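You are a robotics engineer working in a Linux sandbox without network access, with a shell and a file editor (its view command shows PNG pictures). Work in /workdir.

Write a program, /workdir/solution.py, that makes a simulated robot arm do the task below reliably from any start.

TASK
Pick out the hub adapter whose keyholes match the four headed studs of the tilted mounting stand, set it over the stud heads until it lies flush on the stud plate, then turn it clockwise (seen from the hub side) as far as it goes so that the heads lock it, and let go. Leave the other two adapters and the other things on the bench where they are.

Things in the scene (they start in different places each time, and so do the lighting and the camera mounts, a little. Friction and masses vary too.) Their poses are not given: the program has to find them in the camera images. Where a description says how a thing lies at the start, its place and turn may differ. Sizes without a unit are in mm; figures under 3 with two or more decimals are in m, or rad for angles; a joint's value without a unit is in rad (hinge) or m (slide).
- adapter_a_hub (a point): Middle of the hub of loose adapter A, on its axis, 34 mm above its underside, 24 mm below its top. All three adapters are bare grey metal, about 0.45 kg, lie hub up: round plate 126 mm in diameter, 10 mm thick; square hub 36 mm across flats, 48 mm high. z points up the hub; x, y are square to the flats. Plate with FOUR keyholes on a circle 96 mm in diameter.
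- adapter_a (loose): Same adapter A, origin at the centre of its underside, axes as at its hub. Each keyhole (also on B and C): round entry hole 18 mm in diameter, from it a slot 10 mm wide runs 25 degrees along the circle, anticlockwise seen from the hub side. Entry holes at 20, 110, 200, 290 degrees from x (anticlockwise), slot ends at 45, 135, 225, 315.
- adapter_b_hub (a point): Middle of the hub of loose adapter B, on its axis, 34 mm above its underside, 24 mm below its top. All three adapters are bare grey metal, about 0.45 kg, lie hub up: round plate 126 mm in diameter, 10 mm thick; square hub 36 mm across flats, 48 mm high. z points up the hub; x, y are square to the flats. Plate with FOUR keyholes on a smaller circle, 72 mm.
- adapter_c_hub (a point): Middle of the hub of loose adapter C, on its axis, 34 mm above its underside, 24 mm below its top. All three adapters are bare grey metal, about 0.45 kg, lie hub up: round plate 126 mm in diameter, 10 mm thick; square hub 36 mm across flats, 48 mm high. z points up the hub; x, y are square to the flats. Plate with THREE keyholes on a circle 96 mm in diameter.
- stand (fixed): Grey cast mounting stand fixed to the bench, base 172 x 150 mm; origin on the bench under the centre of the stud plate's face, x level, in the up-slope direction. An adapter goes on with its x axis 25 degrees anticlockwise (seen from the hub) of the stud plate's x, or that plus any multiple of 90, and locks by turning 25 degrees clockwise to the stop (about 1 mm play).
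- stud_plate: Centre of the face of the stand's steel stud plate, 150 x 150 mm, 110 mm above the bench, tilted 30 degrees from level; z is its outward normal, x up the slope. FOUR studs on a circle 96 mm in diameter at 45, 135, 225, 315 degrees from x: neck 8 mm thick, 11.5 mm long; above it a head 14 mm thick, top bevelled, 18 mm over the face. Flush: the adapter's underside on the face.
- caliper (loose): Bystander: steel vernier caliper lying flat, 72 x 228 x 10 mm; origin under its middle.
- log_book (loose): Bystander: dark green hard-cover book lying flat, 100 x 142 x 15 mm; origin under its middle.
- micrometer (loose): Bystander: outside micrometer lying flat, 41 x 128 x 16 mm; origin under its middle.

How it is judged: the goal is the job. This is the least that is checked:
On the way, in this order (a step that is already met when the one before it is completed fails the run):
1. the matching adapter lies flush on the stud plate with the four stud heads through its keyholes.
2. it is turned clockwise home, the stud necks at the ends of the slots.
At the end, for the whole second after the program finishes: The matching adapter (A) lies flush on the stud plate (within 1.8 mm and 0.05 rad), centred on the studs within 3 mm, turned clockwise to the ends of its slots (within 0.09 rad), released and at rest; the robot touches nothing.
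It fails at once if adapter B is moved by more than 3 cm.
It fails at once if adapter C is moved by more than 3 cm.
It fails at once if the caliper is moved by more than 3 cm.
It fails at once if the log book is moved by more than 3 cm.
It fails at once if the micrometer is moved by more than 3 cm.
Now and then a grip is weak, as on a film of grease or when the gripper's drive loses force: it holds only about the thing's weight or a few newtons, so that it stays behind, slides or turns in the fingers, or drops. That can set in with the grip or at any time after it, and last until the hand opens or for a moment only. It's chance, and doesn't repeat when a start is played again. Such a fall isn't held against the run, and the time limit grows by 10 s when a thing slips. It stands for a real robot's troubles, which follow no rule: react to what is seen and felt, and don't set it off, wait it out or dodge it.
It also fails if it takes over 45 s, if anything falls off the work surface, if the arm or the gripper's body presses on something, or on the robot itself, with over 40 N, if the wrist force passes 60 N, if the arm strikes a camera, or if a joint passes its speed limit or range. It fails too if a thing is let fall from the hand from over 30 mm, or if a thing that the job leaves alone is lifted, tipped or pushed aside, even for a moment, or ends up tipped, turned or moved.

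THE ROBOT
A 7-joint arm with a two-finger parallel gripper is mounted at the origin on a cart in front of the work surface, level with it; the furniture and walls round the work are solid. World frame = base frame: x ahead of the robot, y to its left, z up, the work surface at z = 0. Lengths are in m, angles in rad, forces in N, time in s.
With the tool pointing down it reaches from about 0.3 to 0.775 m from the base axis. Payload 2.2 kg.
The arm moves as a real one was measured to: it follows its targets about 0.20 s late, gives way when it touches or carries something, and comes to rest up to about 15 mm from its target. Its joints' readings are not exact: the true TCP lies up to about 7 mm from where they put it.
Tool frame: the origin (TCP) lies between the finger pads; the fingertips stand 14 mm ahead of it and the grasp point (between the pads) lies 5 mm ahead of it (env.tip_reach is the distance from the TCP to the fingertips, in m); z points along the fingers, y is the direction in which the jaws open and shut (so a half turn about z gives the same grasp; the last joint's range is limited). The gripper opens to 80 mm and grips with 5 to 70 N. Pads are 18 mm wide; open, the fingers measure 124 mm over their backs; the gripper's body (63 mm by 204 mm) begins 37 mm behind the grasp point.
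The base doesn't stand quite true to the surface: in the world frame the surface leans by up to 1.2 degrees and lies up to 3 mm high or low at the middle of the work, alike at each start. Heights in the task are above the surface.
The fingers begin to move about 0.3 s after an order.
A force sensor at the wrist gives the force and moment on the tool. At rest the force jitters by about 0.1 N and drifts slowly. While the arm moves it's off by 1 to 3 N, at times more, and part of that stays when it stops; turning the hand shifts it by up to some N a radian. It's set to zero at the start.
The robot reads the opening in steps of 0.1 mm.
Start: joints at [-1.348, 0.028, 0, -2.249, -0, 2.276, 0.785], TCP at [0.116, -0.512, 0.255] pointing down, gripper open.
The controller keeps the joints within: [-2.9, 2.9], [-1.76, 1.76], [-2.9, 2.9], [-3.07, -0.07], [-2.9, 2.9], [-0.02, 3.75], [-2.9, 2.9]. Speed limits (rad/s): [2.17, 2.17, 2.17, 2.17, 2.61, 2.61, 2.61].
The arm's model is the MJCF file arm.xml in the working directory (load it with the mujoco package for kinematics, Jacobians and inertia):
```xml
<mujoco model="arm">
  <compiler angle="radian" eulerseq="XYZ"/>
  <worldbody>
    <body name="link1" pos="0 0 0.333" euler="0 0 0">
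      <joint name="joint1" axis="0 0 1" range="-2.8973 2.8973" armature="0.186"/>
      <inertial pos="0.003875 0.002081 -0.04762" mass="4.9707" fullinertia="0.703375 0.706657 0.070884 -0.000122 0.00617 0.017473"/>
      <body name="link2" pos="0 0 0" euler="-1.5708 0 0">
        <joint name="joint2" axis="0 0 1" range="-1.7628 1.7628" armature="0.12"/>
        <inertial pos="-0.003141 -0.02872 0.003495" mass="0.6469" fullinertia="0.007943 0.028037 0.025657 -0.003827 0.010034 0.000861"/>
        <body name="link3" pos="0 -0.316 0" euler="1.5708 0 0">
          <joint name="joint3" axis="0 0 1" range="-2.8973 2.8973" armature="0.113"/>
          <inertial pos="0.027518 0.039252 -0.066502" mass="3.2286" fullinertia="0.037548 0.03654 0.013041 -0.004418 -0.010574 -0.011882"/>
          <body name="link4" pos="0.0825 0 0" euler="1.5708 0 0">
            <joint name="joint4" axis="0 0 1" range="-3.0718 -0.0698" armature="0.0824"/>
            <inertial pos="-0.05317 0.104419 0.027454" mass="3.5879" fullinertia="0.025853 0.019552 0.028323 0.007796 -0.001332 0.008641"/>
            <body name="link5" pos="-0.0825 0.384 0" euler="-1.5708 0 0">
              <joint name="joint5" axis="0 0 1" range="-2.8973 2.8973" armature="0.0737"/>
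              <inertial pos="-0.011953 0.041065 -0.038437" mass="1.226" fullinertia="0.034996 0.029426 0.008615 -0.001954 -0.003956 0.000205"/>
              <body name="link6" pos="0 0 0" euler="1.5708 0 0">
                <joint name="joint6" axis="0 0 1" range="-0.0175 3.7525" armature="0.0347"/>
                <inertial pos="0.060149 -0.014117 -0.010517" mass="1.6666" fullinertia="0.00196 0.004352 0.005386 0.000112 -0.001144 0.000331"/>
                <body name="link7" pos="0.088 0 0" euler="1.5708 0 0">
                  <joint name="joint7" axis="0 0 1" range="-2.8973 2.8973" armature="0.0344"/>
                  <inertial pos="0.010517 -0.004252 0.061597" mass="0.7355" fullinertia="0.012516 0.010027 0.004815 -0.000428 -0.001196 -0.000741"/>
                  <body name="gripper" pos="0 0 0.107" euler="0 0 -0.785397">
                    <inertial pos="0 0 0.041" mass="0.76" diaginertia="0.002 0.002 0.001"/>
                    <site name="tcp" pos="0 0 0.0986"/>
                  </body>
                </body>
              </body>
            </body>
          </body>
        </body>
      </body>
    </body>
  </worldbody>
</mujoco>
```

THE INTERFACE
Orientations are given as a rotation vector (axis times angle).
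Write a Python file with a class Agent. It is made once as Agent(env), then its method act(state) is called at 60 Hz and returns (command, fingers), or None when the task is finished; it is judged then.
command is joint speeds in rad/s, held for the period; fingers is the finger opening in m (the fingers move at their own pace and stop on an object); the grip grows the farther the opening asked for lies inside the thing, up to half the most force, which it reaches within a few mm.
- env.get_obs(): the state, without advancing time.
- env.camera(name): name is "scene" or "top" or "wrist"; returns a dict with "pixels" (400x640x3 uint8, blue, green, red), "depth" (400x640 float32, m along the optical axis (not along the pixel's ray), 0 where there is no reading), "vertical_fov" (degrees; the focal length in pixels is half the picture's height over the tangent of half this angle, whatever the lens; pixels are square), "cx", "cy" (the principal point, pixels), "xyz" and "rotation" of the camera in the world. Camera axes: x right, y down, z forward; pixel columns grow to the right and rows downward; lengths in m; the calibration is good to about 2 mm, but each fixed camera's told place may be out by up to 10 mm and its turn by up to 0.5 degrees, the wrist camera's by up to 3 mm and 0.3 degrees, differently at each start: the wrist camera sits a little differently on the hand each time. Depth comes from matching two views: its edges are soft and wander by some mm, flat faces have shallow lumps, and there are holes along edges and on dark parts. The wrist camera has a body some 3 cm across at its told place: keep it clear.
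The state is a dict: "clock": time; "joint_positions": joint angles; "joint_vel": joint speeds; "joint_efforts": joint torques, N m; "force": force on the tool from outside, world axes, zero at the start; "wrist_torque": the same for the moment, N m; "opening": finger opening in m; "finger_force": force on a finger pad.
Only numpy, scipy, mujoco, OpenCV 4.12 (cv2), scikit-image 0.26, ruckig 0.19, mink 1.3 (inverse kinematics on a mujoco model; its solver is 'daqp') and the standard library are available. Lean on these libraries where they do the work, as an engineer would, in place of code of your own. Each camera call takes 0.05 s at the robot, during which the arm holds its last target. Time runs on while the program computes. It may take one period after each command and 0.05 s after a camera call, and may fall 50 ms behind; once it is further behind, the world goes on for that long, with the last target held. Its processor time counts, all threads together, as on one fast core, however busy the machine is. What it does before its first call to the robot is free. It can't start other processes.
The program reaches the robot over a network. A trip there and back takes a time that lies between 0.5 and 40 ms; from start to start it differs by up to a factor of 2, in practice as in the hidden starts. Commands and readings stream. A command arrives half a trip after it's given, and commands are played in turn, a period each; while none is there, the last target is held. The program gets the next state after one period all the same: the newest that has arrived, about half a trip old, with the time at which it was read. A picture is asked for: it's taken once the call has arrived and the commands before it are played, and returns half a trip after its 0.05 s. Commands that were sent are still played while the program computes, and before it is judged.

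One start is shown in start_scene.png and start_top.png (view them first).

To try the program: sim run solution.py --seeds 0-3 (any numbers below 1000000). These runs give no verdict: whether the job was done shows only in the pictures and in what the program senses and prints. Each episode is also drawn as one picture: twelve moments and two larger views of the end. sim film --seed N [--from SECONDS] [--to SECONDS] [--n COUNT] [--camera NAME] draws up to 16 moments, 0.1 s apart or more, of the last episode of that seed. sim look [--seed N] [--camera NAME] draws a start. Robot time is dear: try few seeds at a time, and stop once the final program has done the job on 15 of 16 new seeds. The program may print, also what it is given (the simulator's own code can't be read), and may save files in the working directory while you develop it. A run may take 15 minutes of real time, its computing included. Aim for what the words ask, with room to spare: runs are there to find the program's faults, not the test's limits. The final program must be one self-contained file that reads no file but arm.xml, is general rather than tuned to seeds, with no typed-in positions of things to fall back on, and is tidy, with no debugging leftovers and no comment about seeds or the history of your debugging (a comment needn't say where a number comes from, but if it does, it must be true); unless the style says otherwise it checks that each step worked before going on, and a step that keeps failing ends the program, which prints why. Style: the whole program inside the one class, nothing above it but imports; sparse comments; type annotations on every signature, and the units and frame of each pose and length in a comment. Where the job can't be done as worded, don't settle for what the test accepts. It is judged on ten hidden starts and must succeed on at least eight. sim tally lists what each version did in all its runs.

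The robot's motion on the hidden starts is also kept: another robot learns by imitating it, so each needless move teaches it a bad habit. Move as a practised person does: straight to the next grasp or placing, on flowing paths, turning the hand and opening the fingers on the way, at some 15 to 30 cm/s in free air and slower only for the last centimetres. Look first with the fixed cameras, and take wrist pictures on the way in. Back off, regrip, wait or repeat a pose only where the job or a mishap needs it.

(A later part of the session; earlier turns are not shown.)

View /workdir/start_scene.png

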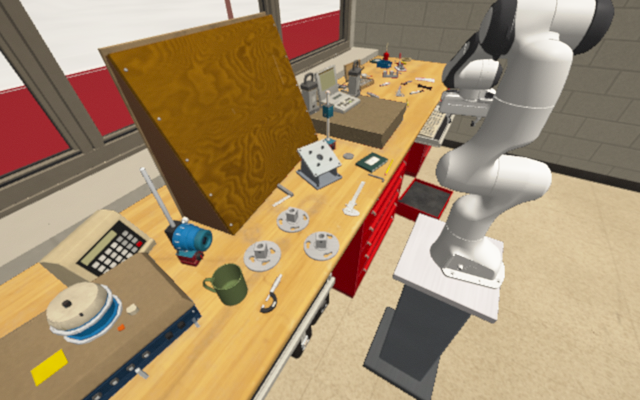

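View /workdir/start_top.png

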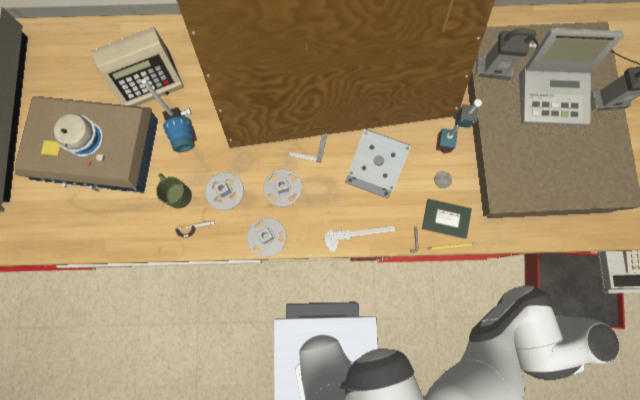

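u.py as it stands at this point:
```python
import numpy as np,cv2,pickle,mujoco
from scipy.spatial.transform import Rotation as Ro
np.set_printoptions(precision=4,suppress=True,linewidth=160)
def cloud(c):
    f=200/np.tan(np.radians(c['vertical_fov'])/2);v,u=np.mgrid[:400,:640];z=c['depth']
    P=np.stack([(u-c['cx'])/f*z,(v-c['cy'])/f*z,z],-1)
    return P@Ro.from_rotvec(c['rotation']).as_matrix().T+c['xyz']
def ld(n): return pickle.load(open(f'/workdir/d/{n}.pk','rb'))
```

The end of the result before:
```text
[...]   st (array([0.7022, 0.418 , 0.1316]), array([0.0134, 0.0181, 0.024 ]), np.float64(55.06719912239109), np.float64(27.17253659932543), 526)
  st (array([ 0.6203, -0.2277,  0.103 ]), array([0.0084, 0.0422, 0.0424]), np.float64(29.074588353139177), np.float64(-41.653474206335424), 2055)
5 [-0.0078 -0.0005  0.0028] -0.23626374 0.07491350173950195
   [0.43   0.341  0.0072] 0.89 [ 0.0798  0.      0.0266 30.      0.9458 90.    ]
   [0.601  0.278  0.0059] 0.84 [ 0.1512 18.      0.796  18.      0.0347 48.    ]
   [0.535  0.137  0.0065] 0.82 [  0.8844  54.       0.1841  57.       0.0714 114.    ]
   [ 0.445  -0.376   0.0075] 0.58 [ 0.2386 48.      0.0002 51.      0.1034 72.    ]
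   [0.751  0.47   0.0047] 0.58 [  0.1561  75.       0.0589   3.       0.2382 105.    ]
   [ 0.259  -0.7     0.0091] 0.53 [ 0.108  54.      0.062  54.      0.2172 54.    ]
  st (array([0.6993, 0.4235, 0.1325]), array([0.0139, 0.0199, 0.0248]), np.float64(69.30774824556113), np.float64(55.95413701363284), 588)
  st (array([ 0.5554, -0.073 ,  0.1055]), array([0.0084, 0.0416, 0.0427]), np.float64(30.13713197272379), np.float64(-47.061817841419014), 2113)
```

```bash
cd /workdir; cat > ex1.py <<'E'
import sys; sys.path.insert(0,'/workdir')
E
cat u.py coarse.py | grep -v '^from u' | sed '/^if __name__/,$d' > ex1.py; cat >> ex1.py <<'E'
class Agent:
    def __init__(s,env):
        s.env=env;s.m=mujoco.MjModel.from_xml_path('arm.xml');s.d=mujoco.MjData(s.m);s.g=s.run();s.log=[];s.pics=[];s.t0=None
    def fk(s,q):
        s.d.qpos[:]=q;mujoco.mj_kinematics(s.m,s.d);mujoco.mj_comPos(s.m,s.d);J=np.zeros((6,7));mujoco.mj_jacSite(s.m,s.d,J[:3],J[3:],0)
        return s.d.site_xpos[0].copy(),s.d.site_xmat[0].reshape(3,3).copy(),J
    def move(s,p1,R1,T,shots=()):
        p0,R0,_=s.fk(s.q);w=Ro.from_matrix(R1@R0.T).as_rotvec();n=int(T*60)
        for i in range(1,n+1):
            u=i/n;u=u**3*(10-15*u+6*u*u);p,R,J=s.fk(s.q)
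            e=np.r_[p0+u*(p1-p0)-p,Ro.from_matrix(Ro.from_rotvec(u*w).as_matrix()@R0@R.T).as_rotvec()]
            dq=J.T@np.linalg.solve(J@J.T+1e-5*np.eye(6),e);s.q=s.q+dq
            if i in [int(x*n) for x in shots]: s.shot()
            yield dq*60
    def shot(s):
        c=s.env.camera('wrist');c['before']=s.st;c['after']=s.env.get_obs();s.pics.append(c)
    def wait(s,T):
        for i in range(int(T*60)): yield np.zeros(7)
    def run(s):
        s.q=s.st['joint_positions'].copy();s.top=s.env.camera('top')
        co,wood,out,st=coarse(s.top)
        p,_,sc=max(out,key=lambda o:o[2][0,0]);a=np.radians((sc[0,1]+45)%90-45)
        D=lambda a:Ro.from_euler('ZX',[a,np.pi]).as_matrix()
        yield from s.move(p+[0,0,.16],D(a),4,(.3,.45,.8))
        yield from s.wait(.7);s.shot()
        yield from s.move(p+[0,0,.10],D(a),1);yield from s.wait(.7);s.shot()
        m,_,_,y,_=max(st,key=lambda x:x[4]);S=Ro.from_euler('ZY',[y,-30],degrees=True).as_matrix()
        yield from s.move(p+[0,0,.2],D(a),1)
        yield from s.move(m+S[:,2]*.14,S@D(.436),2.5,(.6,));yield from s.wait(.7);s.shot()
        yield from s.move(m+S[:,2]*.08,S@D(.436),1);yield from s.wait(.7);s.shot()
        for j in range(7):
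            for v,T in((.03,.6),(-.03,1.2),(.03,.6)):
                for i in range(int(T*60)):
                    u=np.zeros(7);u[j]=v*(1 if j<4 else 3)*(-1 if j==1 else 1);s.q=s.q+u/60;yield u
        yield from s.wait(.5)
        yield from s.move(m+S[:,2]*.08,S@D(0),1);yield from s.wait(.7);s.shot()
    def act(s,st):
        s.st=st;u=next(s.g,None)
        if u is None:
            pickle.dump(dict(log=s.log,pics=s.pics,top=s.top),open('/workdir/d/ex1.pk','wb'));return None
        s.log.append((st,s.q.copy(),u));return u,.08
E
sim run ex1.py --seeds 1; python -c "
from u import *
d=ld('ex1');im=[c['pixels'] for c in d['pics']];print(len(im))
cv2.imwrite('m.png',np.vstack([np.hstack(im[i:i+3]) for i in (0,3,6)]))
import matplotlib"
```

View /workdir/m.png

```text
seed 1: ran (33.12 s)
  peaks (forces smoothed over 0.04 s; joint_speed as a share of its limit): {'wrist_N': 1.41, 'joint_speed': 0.67}
seed 1 drawn, picture: /workdir/pics/film_7_1.png
1 run
9
Traceback (most recent call last):
  File "<string>", line 5, in <module>
    import matplotlib
ModuleNotFoundError: No module named 'matplotlib'
```

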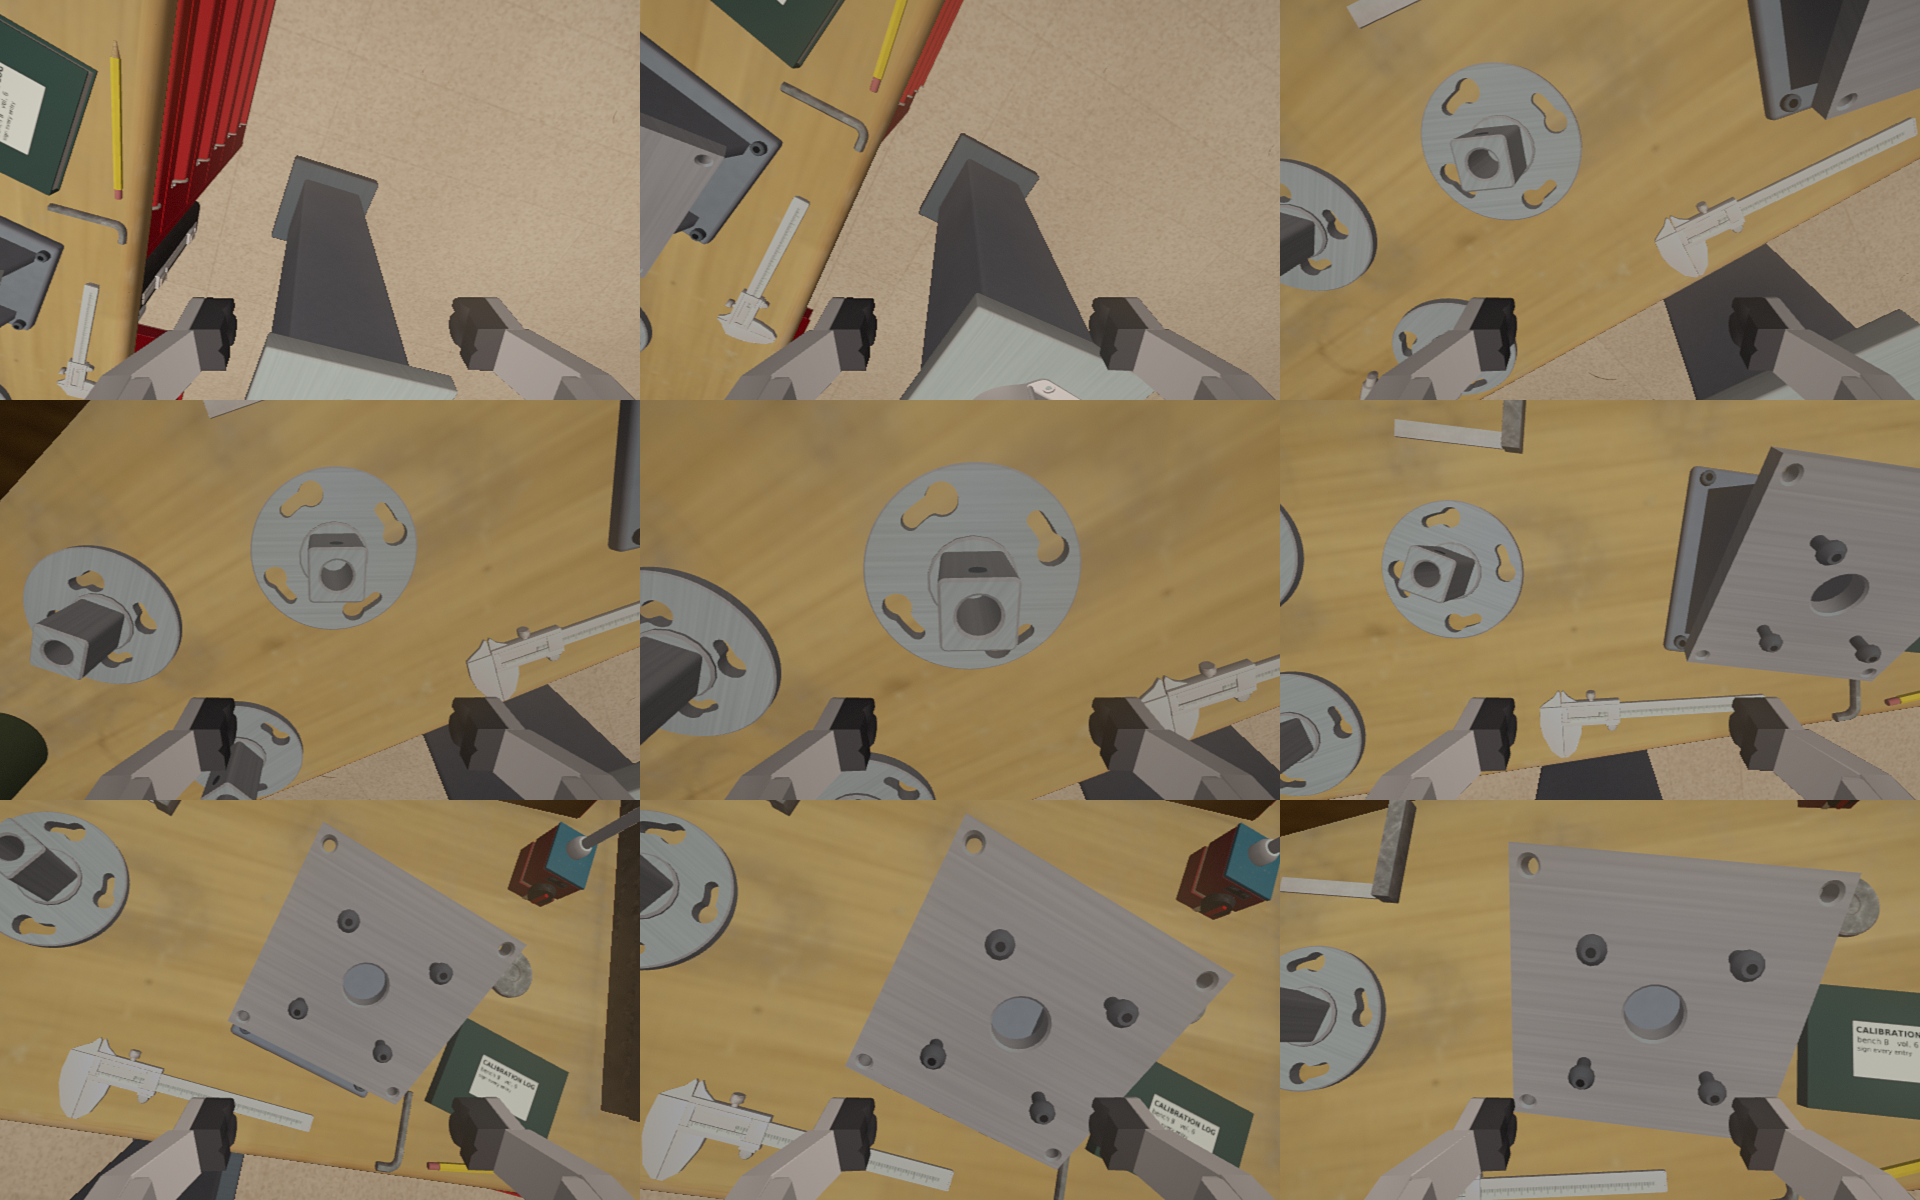

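```bash
cd /workdir; cat >> u.py <<'E'
def plot(panels,fn='m.png',W=1800,H=170):
    out=[];col=[(0,0,220),(0,150,0),(220,0,0),(0,0,0),(200,0,200),(0,160,200),(160,160,0)]
    for name,t,Y in panels:
        Y=np.asarray(Y,float).reshape(len(t),-1);im=np.full((H,W,3),255,'u1');lo,hi=np.nanmin(Y),np.nanmax(Y)+1e-9
        x=(t-t[0])/(t[-1]-t[0])*(W-1)
        for s in range(int(t[0])+1,int(t[-1])+1):
            xx=int((s-t[0])/(t[-1]-t[0])*(W-1));im[:,xx]=225;cv2.putText(im,str(s),(xx,H-3),0,.4,(0,0,0))
        if lo<0<hi: im[int((hi)/(hi-lo)*(H-10)+5)]=180
        for k in range(Y.shape[1]): cv2.polylines(im,[np.c_[x,(hi-Y[:,k])/(hi-lo)*(H-10)+5].astype('i4')],False,col[k%7],1,cv2.LINE_AA)
        cv2.putText(im,f'{name} [{lo:.4g},{hi:.4g}]',(5,14),0,.5,(0,0,0));im[-1]=0;out.append(im)
    cv2.imwrite(fn,np.vstack(out))
_m=mujoco.MjModel.from_xml_path('/workdir/arm.xml');_d=mujoco.MjData(_m)
def fk(q):
    _d.qpos[:]=q;mujoco.mj_kinematics(_m,_d);mujoco.mj_comPos(_m,_d);J=np.zeros((6,7));mujoco.mj_jacSite(_m,_d,J[:3],J[3:],0)
    return _d.site_xpos[0].copy(),_d.site_xmat[0].reshape(3,3).copy(),J
E
python -c "
from u import *
d=ld('ex1');L=d['log'];t=np.array([l[0]['clock'] for l in L]);q=np.array([l[0]['joint_positions'] for l in L]);qt=np.array([l[1] for l in L]);u=np.array([l[2] for l in L]);v=np.array([l[0]['joint_vel'] for l in L])
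print(t[:12],np.unique(np.diff(t).round(3),return_counts=True))
F=np.array([l[0]['force'] for l in L]);M=np.array([l[0]['wrist_torque'] for l in L])
plot([(f'j{j} err, u*.2, v*.2',t,np.c_[np.clip(qt[:,j]-q[:,j],-.06,.06),np.clip(u[:,j]*.2,-.06,.06),np.clip(v[:,j]*.2,-.06,.06)]) for j in range(7)]+[('F',t,F),('M',t,M)],H=140)
for c in d['pics']:
  for k in('before','after'):
    p,R,_=fk(c[k]['joint_positions']);print(k,round(c[k]['clock'],3),R.T@(c['xyz']-p),Ro.from_matrix(R.T@Ro.from_rotvec(c['rotation']).as_matrix()).as_rotvec())
print(c.keys())
"
```

View /workdir/m.png

```text
[0.     0.0667 0.0833 0.1    0.1167 0.1333 0.15   0.1667 0.1833 0.2    0.2167 0.2333] (array([0.017, 0.067, 0.075]), array([1868,    7,    2]))
before 1.233 [ 0.081  -0.0121 -0.0778] [-0.2977 -0.2981  1.5499]
after 1.292 [ 0.0876 -0.0008 -0.0794] [-0.2941 -0.302   1.5636]
before 1.892 [ 0.081  -0.0121 -0.0778] [-0.2977 -0.298   1.5499]
after 1.942 [ 0.0885  0.0049 -0.0797] [-0.2956 -0.3023  1.5677]
before 3.342 [ 0.081  -0.0121 -0.0778] [-0.2977 -0.2981  1.5498]
after 3.392 [ 0.0806 -0.0016 -0.0791] [-0.3005 -0.2972  1.5607]
before 4.908 [ 0.0811 -0.0121 -0.0778] [-0.2977 -0.298   1.5499]
after 4.958 [ 0.081  -0.0121 -0.0778] [-0.2977 -0.2981  1.5499]
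before 6.658 [ 0.081  -0.0121 -0.0778] [-0.2978 -0.2981  1.5499]
after 6.717 [ 0.081  -0.0121 -0.0778] [-0.2977 -0.2981  1.5499]
before 9.2 [ 0.081  -0.0121 -0.0778] [-0.2977 -0.2981  1.5498]
after 9.25 [ 0.0863 -0.0209 -0.0751] [-0.3092 -0.3204  1.5744]
before 10.967 [ 0.081  -0.0121 -0.0778] [-0.2977 -0.2981  1.5499]
after 11.017 [ 0.0811 -0.0121 -0.0778] [-0.2977 -0.2981  1.5499]
before 12.717 [ 0.081  -0.0121 -0.0778] [-0.2977 -0.2981  1.5499]
after 12.767 [ 0.0811 -0.0121 -0.0778] [-0.2977 -0.2981  1.5499]
before 31.767 [ 0.0811 -0.0121 -0.0778] [-0.2977 -0.2981  1.5498]
after 31.825 [ 0.0811 -0.0121 -0.0778] [-0.2977 -0.298   1.5498]
dict_keys(['pixels', 'depth', 'vertical_fov', 'cx', 'cy', 'xyz', 'rotation', 'before', 'after'])
```

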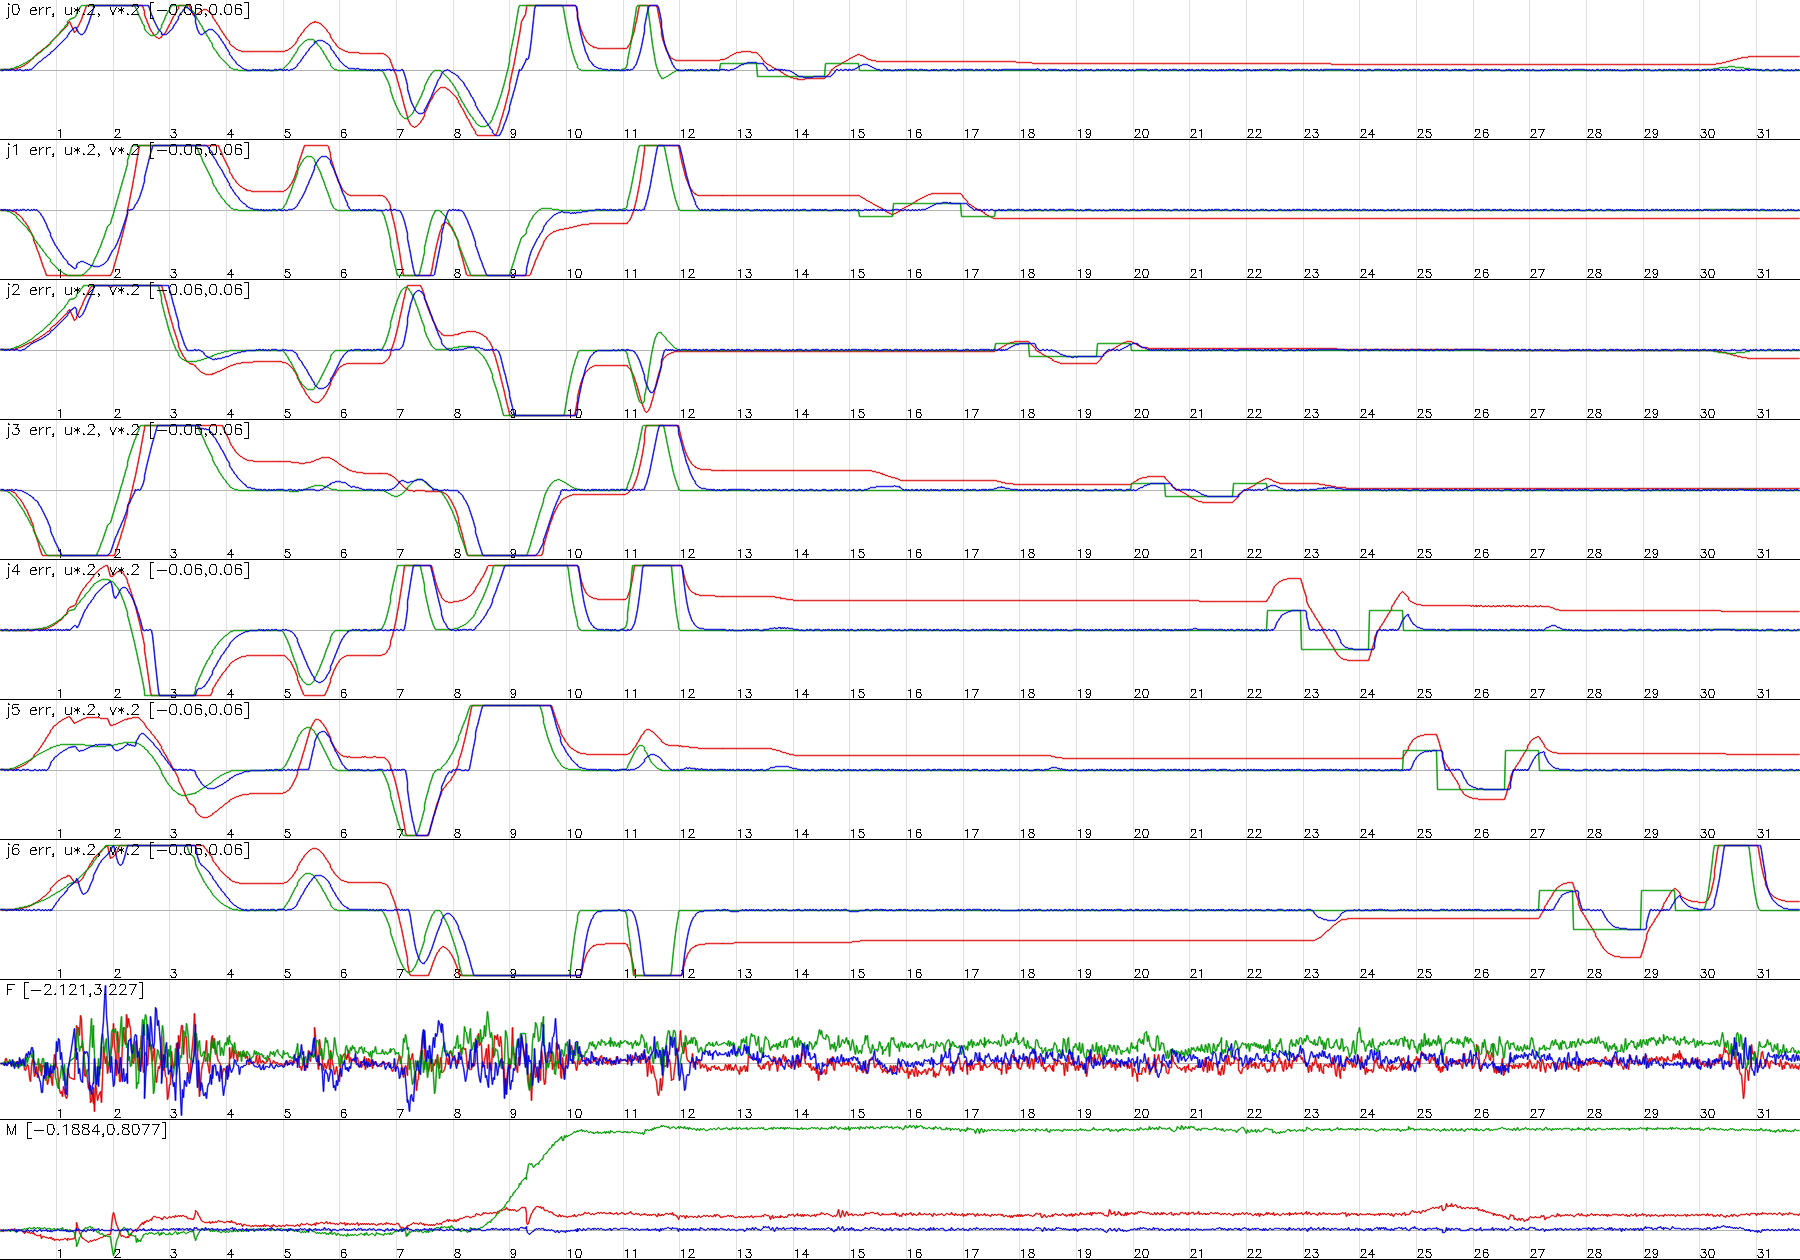

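```bash
cd /workdir; cat > idn.py <<'E'
from u import *
d=ld('ex1');L=d['log'];t=np.array([l[0]['clock'] for l in L]);q=np.array([l[0]['joint_positions'] for l in L]);qt=np.array([l[1] for l in L]);v=np.array([l[0]['joint_vel'] for l in L]);tau=np.array([l[0]['joint_efforts'] for l in L])
from scipy.signal import savgol_filter as sg
a=sg(v,7,2,deriv=1,delta=1/60,axis=0)
Js=np.array([fk(x)[2] for x in q]);ID=[];G=[]
for i in range(len(t)):
    _d.qpos[:]=q[i];_d.qvel[:]=v[i];mujoco.mj_forward(_m,_d);G.append(_d.qfrc_bias.copy());_d.qacc[:]=a[i];r=np.zeros(7);mujoco.mj_mulM(_m,_d,r,a[i]);ID.append(r)
ID=np.array(ID);G=np.array(G)
for lag in(1,2,3,4):
  e=np.roll(qt,lag,0)-q;rows=[];y=[]
  for i in range(10,len(t)):
    J=Js[i];A=J[:3].T@J[:3];B=J[3:].T@J[3:]
    rows.append(np.c_[np.diag(e[i]),A@e[i],B@e[i],-np.diag(v[i]),-A@v[i],-B@v[i],np.eye(7)]);y.append(tau[i]-G[i])
  X=np.vstack(rows);y=np.concatenate(y);c=np.linalg.lstsq(X,y,rcond=None)[0];print(lag,np.std((X@c-y).reshape(-1,7),0),c[:9],c[9:18],c[18:],sep='\n ')
e=np.roll(qt,2,0)-q
tc=np.array([(np.diag([40,30,50,25,35,25,10])+J.T@np.diag([400]*3+[15]*3)@J)@e[i]-(np.diag([4,6,5,5,3,2,1])+J.T@np.diag([37]*3+[2]*3)@J)@v[i] for i,J in enumerate(Js)])
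plot([(f'j{j} tau-G, model-ID, sign v',t[5:],np.c_[np.clip((tau-G)[:,j],-3,3),np.clip((tc-ID)[:,j],-3,3),np.tanh(v[:,j]/.01)*.3][5:]) for j in range(7)])
E
python idn.py
```

View /workdir/m.png

```text
Traceback (most recent call last):
  File "/workdir/idn.py", line 7, in <module>
    _d.qpos[:]=q[i];_d.qvel[:]=v[i];mujoco.mj_forward(_m,_d);G.append(_d.qfrc_bias.copy());_d.qacc[:]=a[i];r=np.zeros(7);mujoco.mj_mulM(_m,_d,r,a[i]);ID.append(r)
    ^^
NameError: name '_d' is not defined. Did you mean: 'ld'?
```

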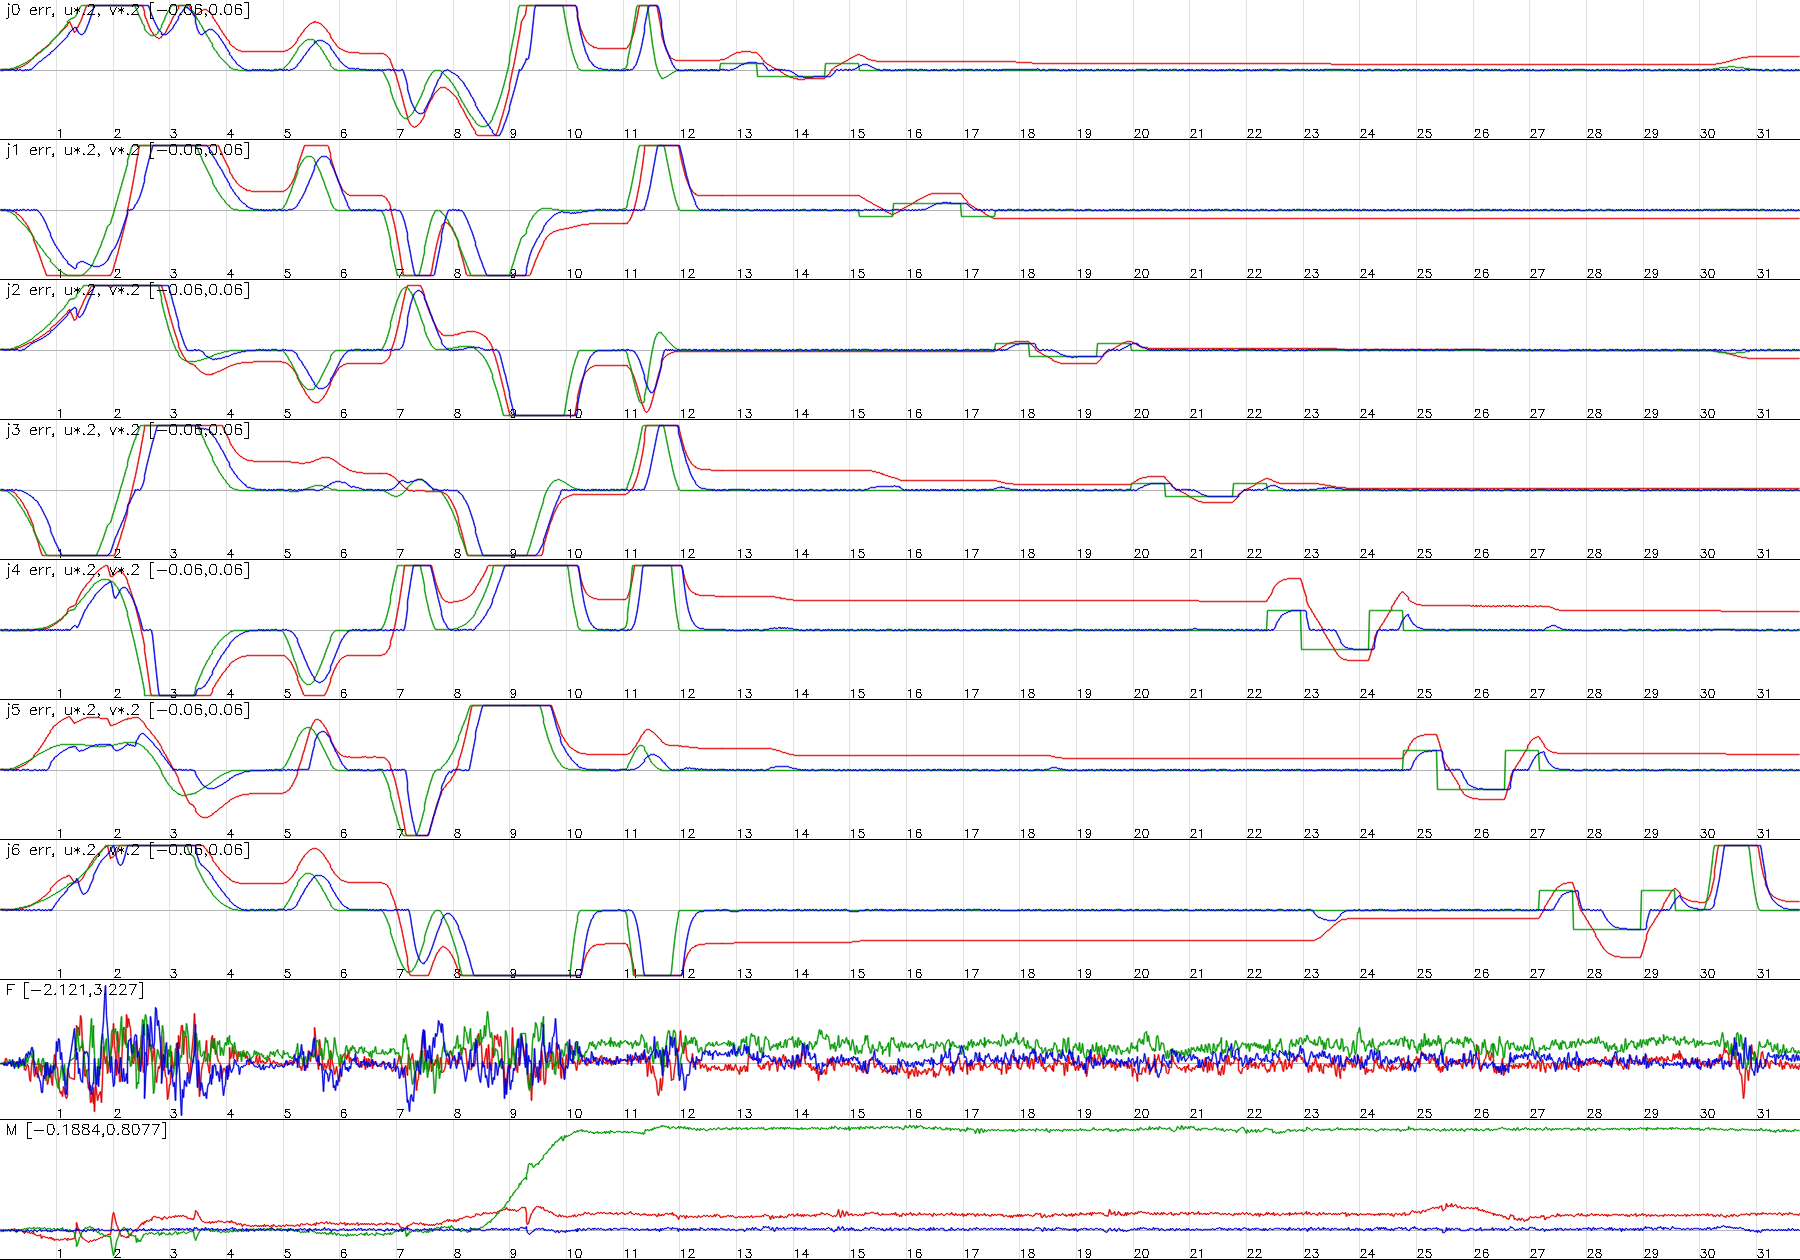

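```bash
cd /workdir; sed -i '1a from u import _d,_m' idn.py; python idn.py
```

View /workdir/m.png

```text
1
 [0.2578 0.23   0.2556 0.2029 0.2191 0.1196 0.1267]
 [ 28.1303  27.8923  38.1181  17.9599  28.215   20.4372   8.5678 215.2324  11.841 ]
 [ 5.3543  6.757   6.8244  4.442   4.5561  3.0802  1.5335 30.3115  2.4209]
 [0.2923 0.0749 0.2086 0.2956 0.0539 0.0328 0.0039]
2
 [0.2298 0.1885 0.2309 0.1768 0.1699 0.1072 0.103 ]
 [ 33.4466  31.0477  43.9051  19.6847  30.5186  22.0904   9.597  232.3747  11.977 ]
 [ 6.0203  7.4403  7.3862  4.8062  4.5503  3.0696  1.6027 29.002   2.2259]
 [0.2618 0.1139 0.2222 0.2516 0.0248 0.0105 0.015 ]
3
 [0.2075 0.1508 0.214  0.1543 0.1237 0.1    0.0814]
 [ 38.8129  34.5089  49.2202  21.2978  32.3248  23.6045  10.5092 246.8328  11.8764]
 [ 6.5095  8.0951  7.682   5.0609  4.3794  2.972   1.6127 26.7351  1.9782]
 [ 0.2307  0.1465  0.2341  0.2164  0.0028 -0.0074  0.0252]
4
 [0.1981 0.1277 0.2114 0.1404 0.0895 0.0988 0.0654]
 [ 43.5161  38.0732  53.1044  22.6731  33.529   24.8496  11.2135 257.3909  11.6279]
 [ 6.6878  8.6416  7.571   5.1621  4.0486  2.7749  1.555  23.5532  1.7072]
 [ 0.2035  0.1709  0.2424  0.1921 -0.0111 -0.02    0.0334]
```

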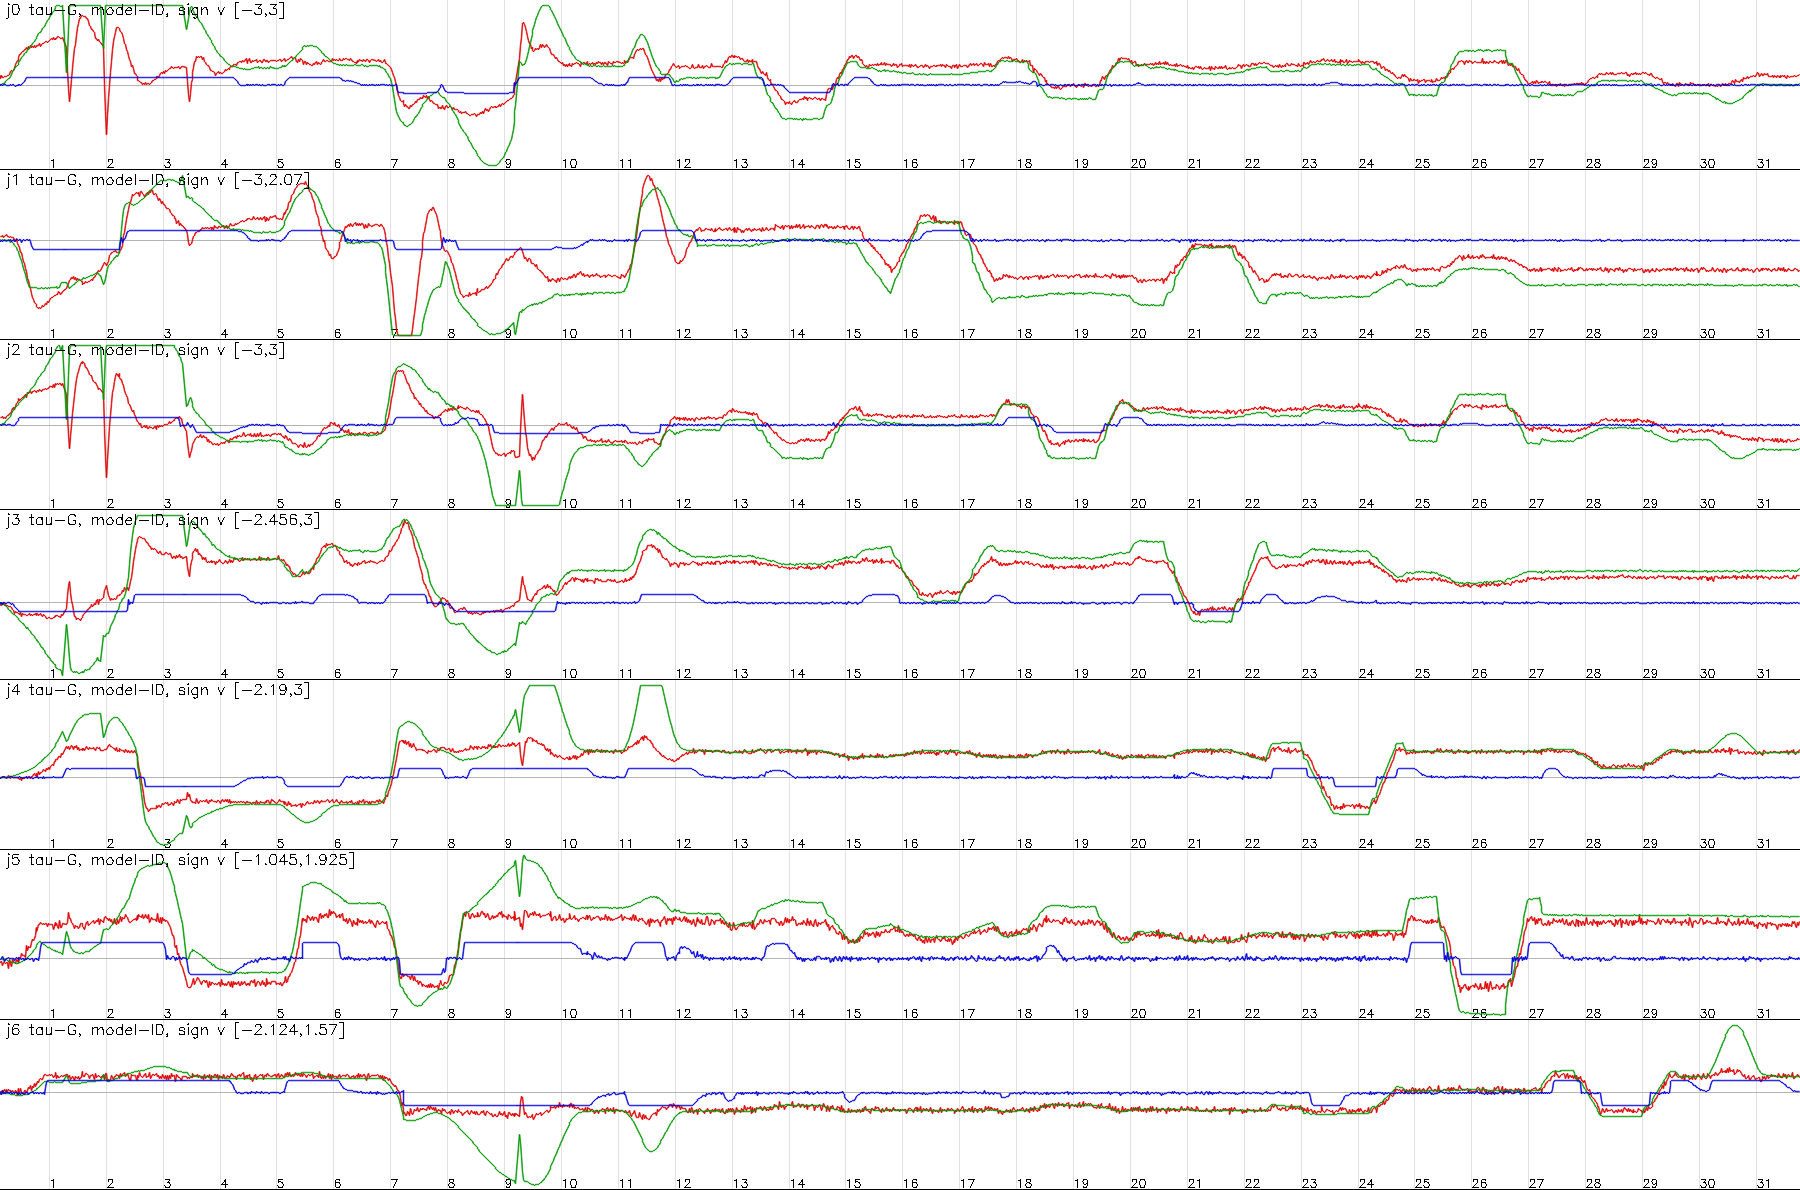

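```bash
cd /workdir; sed -i '/^for lag/,$d' idn.py; cat >> idn.py <<'E'
from scipy.signal import lfilter
from scipy.optimize import minimize
tt=np.arange(0,t[-1],.001)
# target in time: command i is played from t[i+1]-1/60 to t[i+1]
ts=np.c_[t[1:]-1/60+1e-6,t[1:]].ravel();qs=np.stack([np.vstack([q[:1],qt[:-2]]),qt[:-1]],1).reshape(-1,7)
o=np.argsort(ts,kind='stable');QT=np.stack([np.interp(tt,np.maximum.accumulate(ts),qs[:,j]) for j in range(7)],1)
A=np.einsum('nij,nik->njk',Js[:,:3],Js[:,:3]);B=np.einsum('nij,nik->njk',Js[:,3:],Js[:,3:]);I=np.eye(7)
def fit(x,show=False):
    al=np.exp(-.001/max(x[1],1e-4));f=lfilter([1-al],[1,-al],QT-QT[0],axis=0)+QT[0]
    e=np.stack([np.interp(t-x[0],tt,f[:,j]) for j in range(7)],1)-q
    mv=lambda M,z:np.einsum('nij,nj->ni',M,z)[...,None]
    X=np.concatenate([e[:,None]*I,mv(A,e),mv(B,e),-v[:,None]*I,-mv(A,v),-mv(B,v),0*e[:,None]+I,Js[:,2,:,None]],2)[5:].reshape(-1,26);y=(tau-G)[5:].ravel()
    c=np.linalg.lstsq(X,y,rcond=None)[0];r=(X@c-y).reshape(-1,7)
    if show: print(x,r.std(0),c[:9],c[9:18],c[18:],sep='\n')
    return r.std()
r=minimize(fit,[.04,.03],method='Nelder-Mead');fit(r.x,1)
for j in range(7):
    k=abs(v[:,j])>.015;y=(tau-G-ID)[k,j];X=np.c_[np.sign(v[k,j]),v[k,j],np.ones(k.sum()),np.sign(v[k,j])*abs(G[k,j])*(j in(1,3))];c=np.linalg.lstsq(X[:,:3],y,rcond=None)[0];print(j,c,np.std(X[:,:3]@c-y))
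E
python idn.py
```

```text
[0.0583 0.0005]
[0.1619 0.1234 0.1654 0.1315 0.0744 0.1068 0.0512]
[ 46.175   39.0793  56.7061  22.625   33.7257  25.96    11.8487 281.8125  11.173 ]
[ 6.8289  8.6819  7.6898  5.1994  3.8162  2.7189  1.5618 24.7579  1.5381]
[ 0.1846  0.0037  0.2513  0.3188 -0.0208  0.0047  0.0413 -0.4512]
0 [0.7339 0.0317 0.1895] 0.11525537480125352
1 [ 0.9296  0.0994 -0.262 ] 0.14228927647377504
2 [0.6271 0.2902 0.1081] 0.15572308006141264
3 [0.8014 0.1574 0.6684] 0.09215174834388423
4 [0.8732 0.0447 0.0281] 0.061554210129432095
5 [0.5687 0.165  0.1275] 0.06089280858214841
6 [ 0.3964  0.0231 -0.0101] 0.04168779716798667
```

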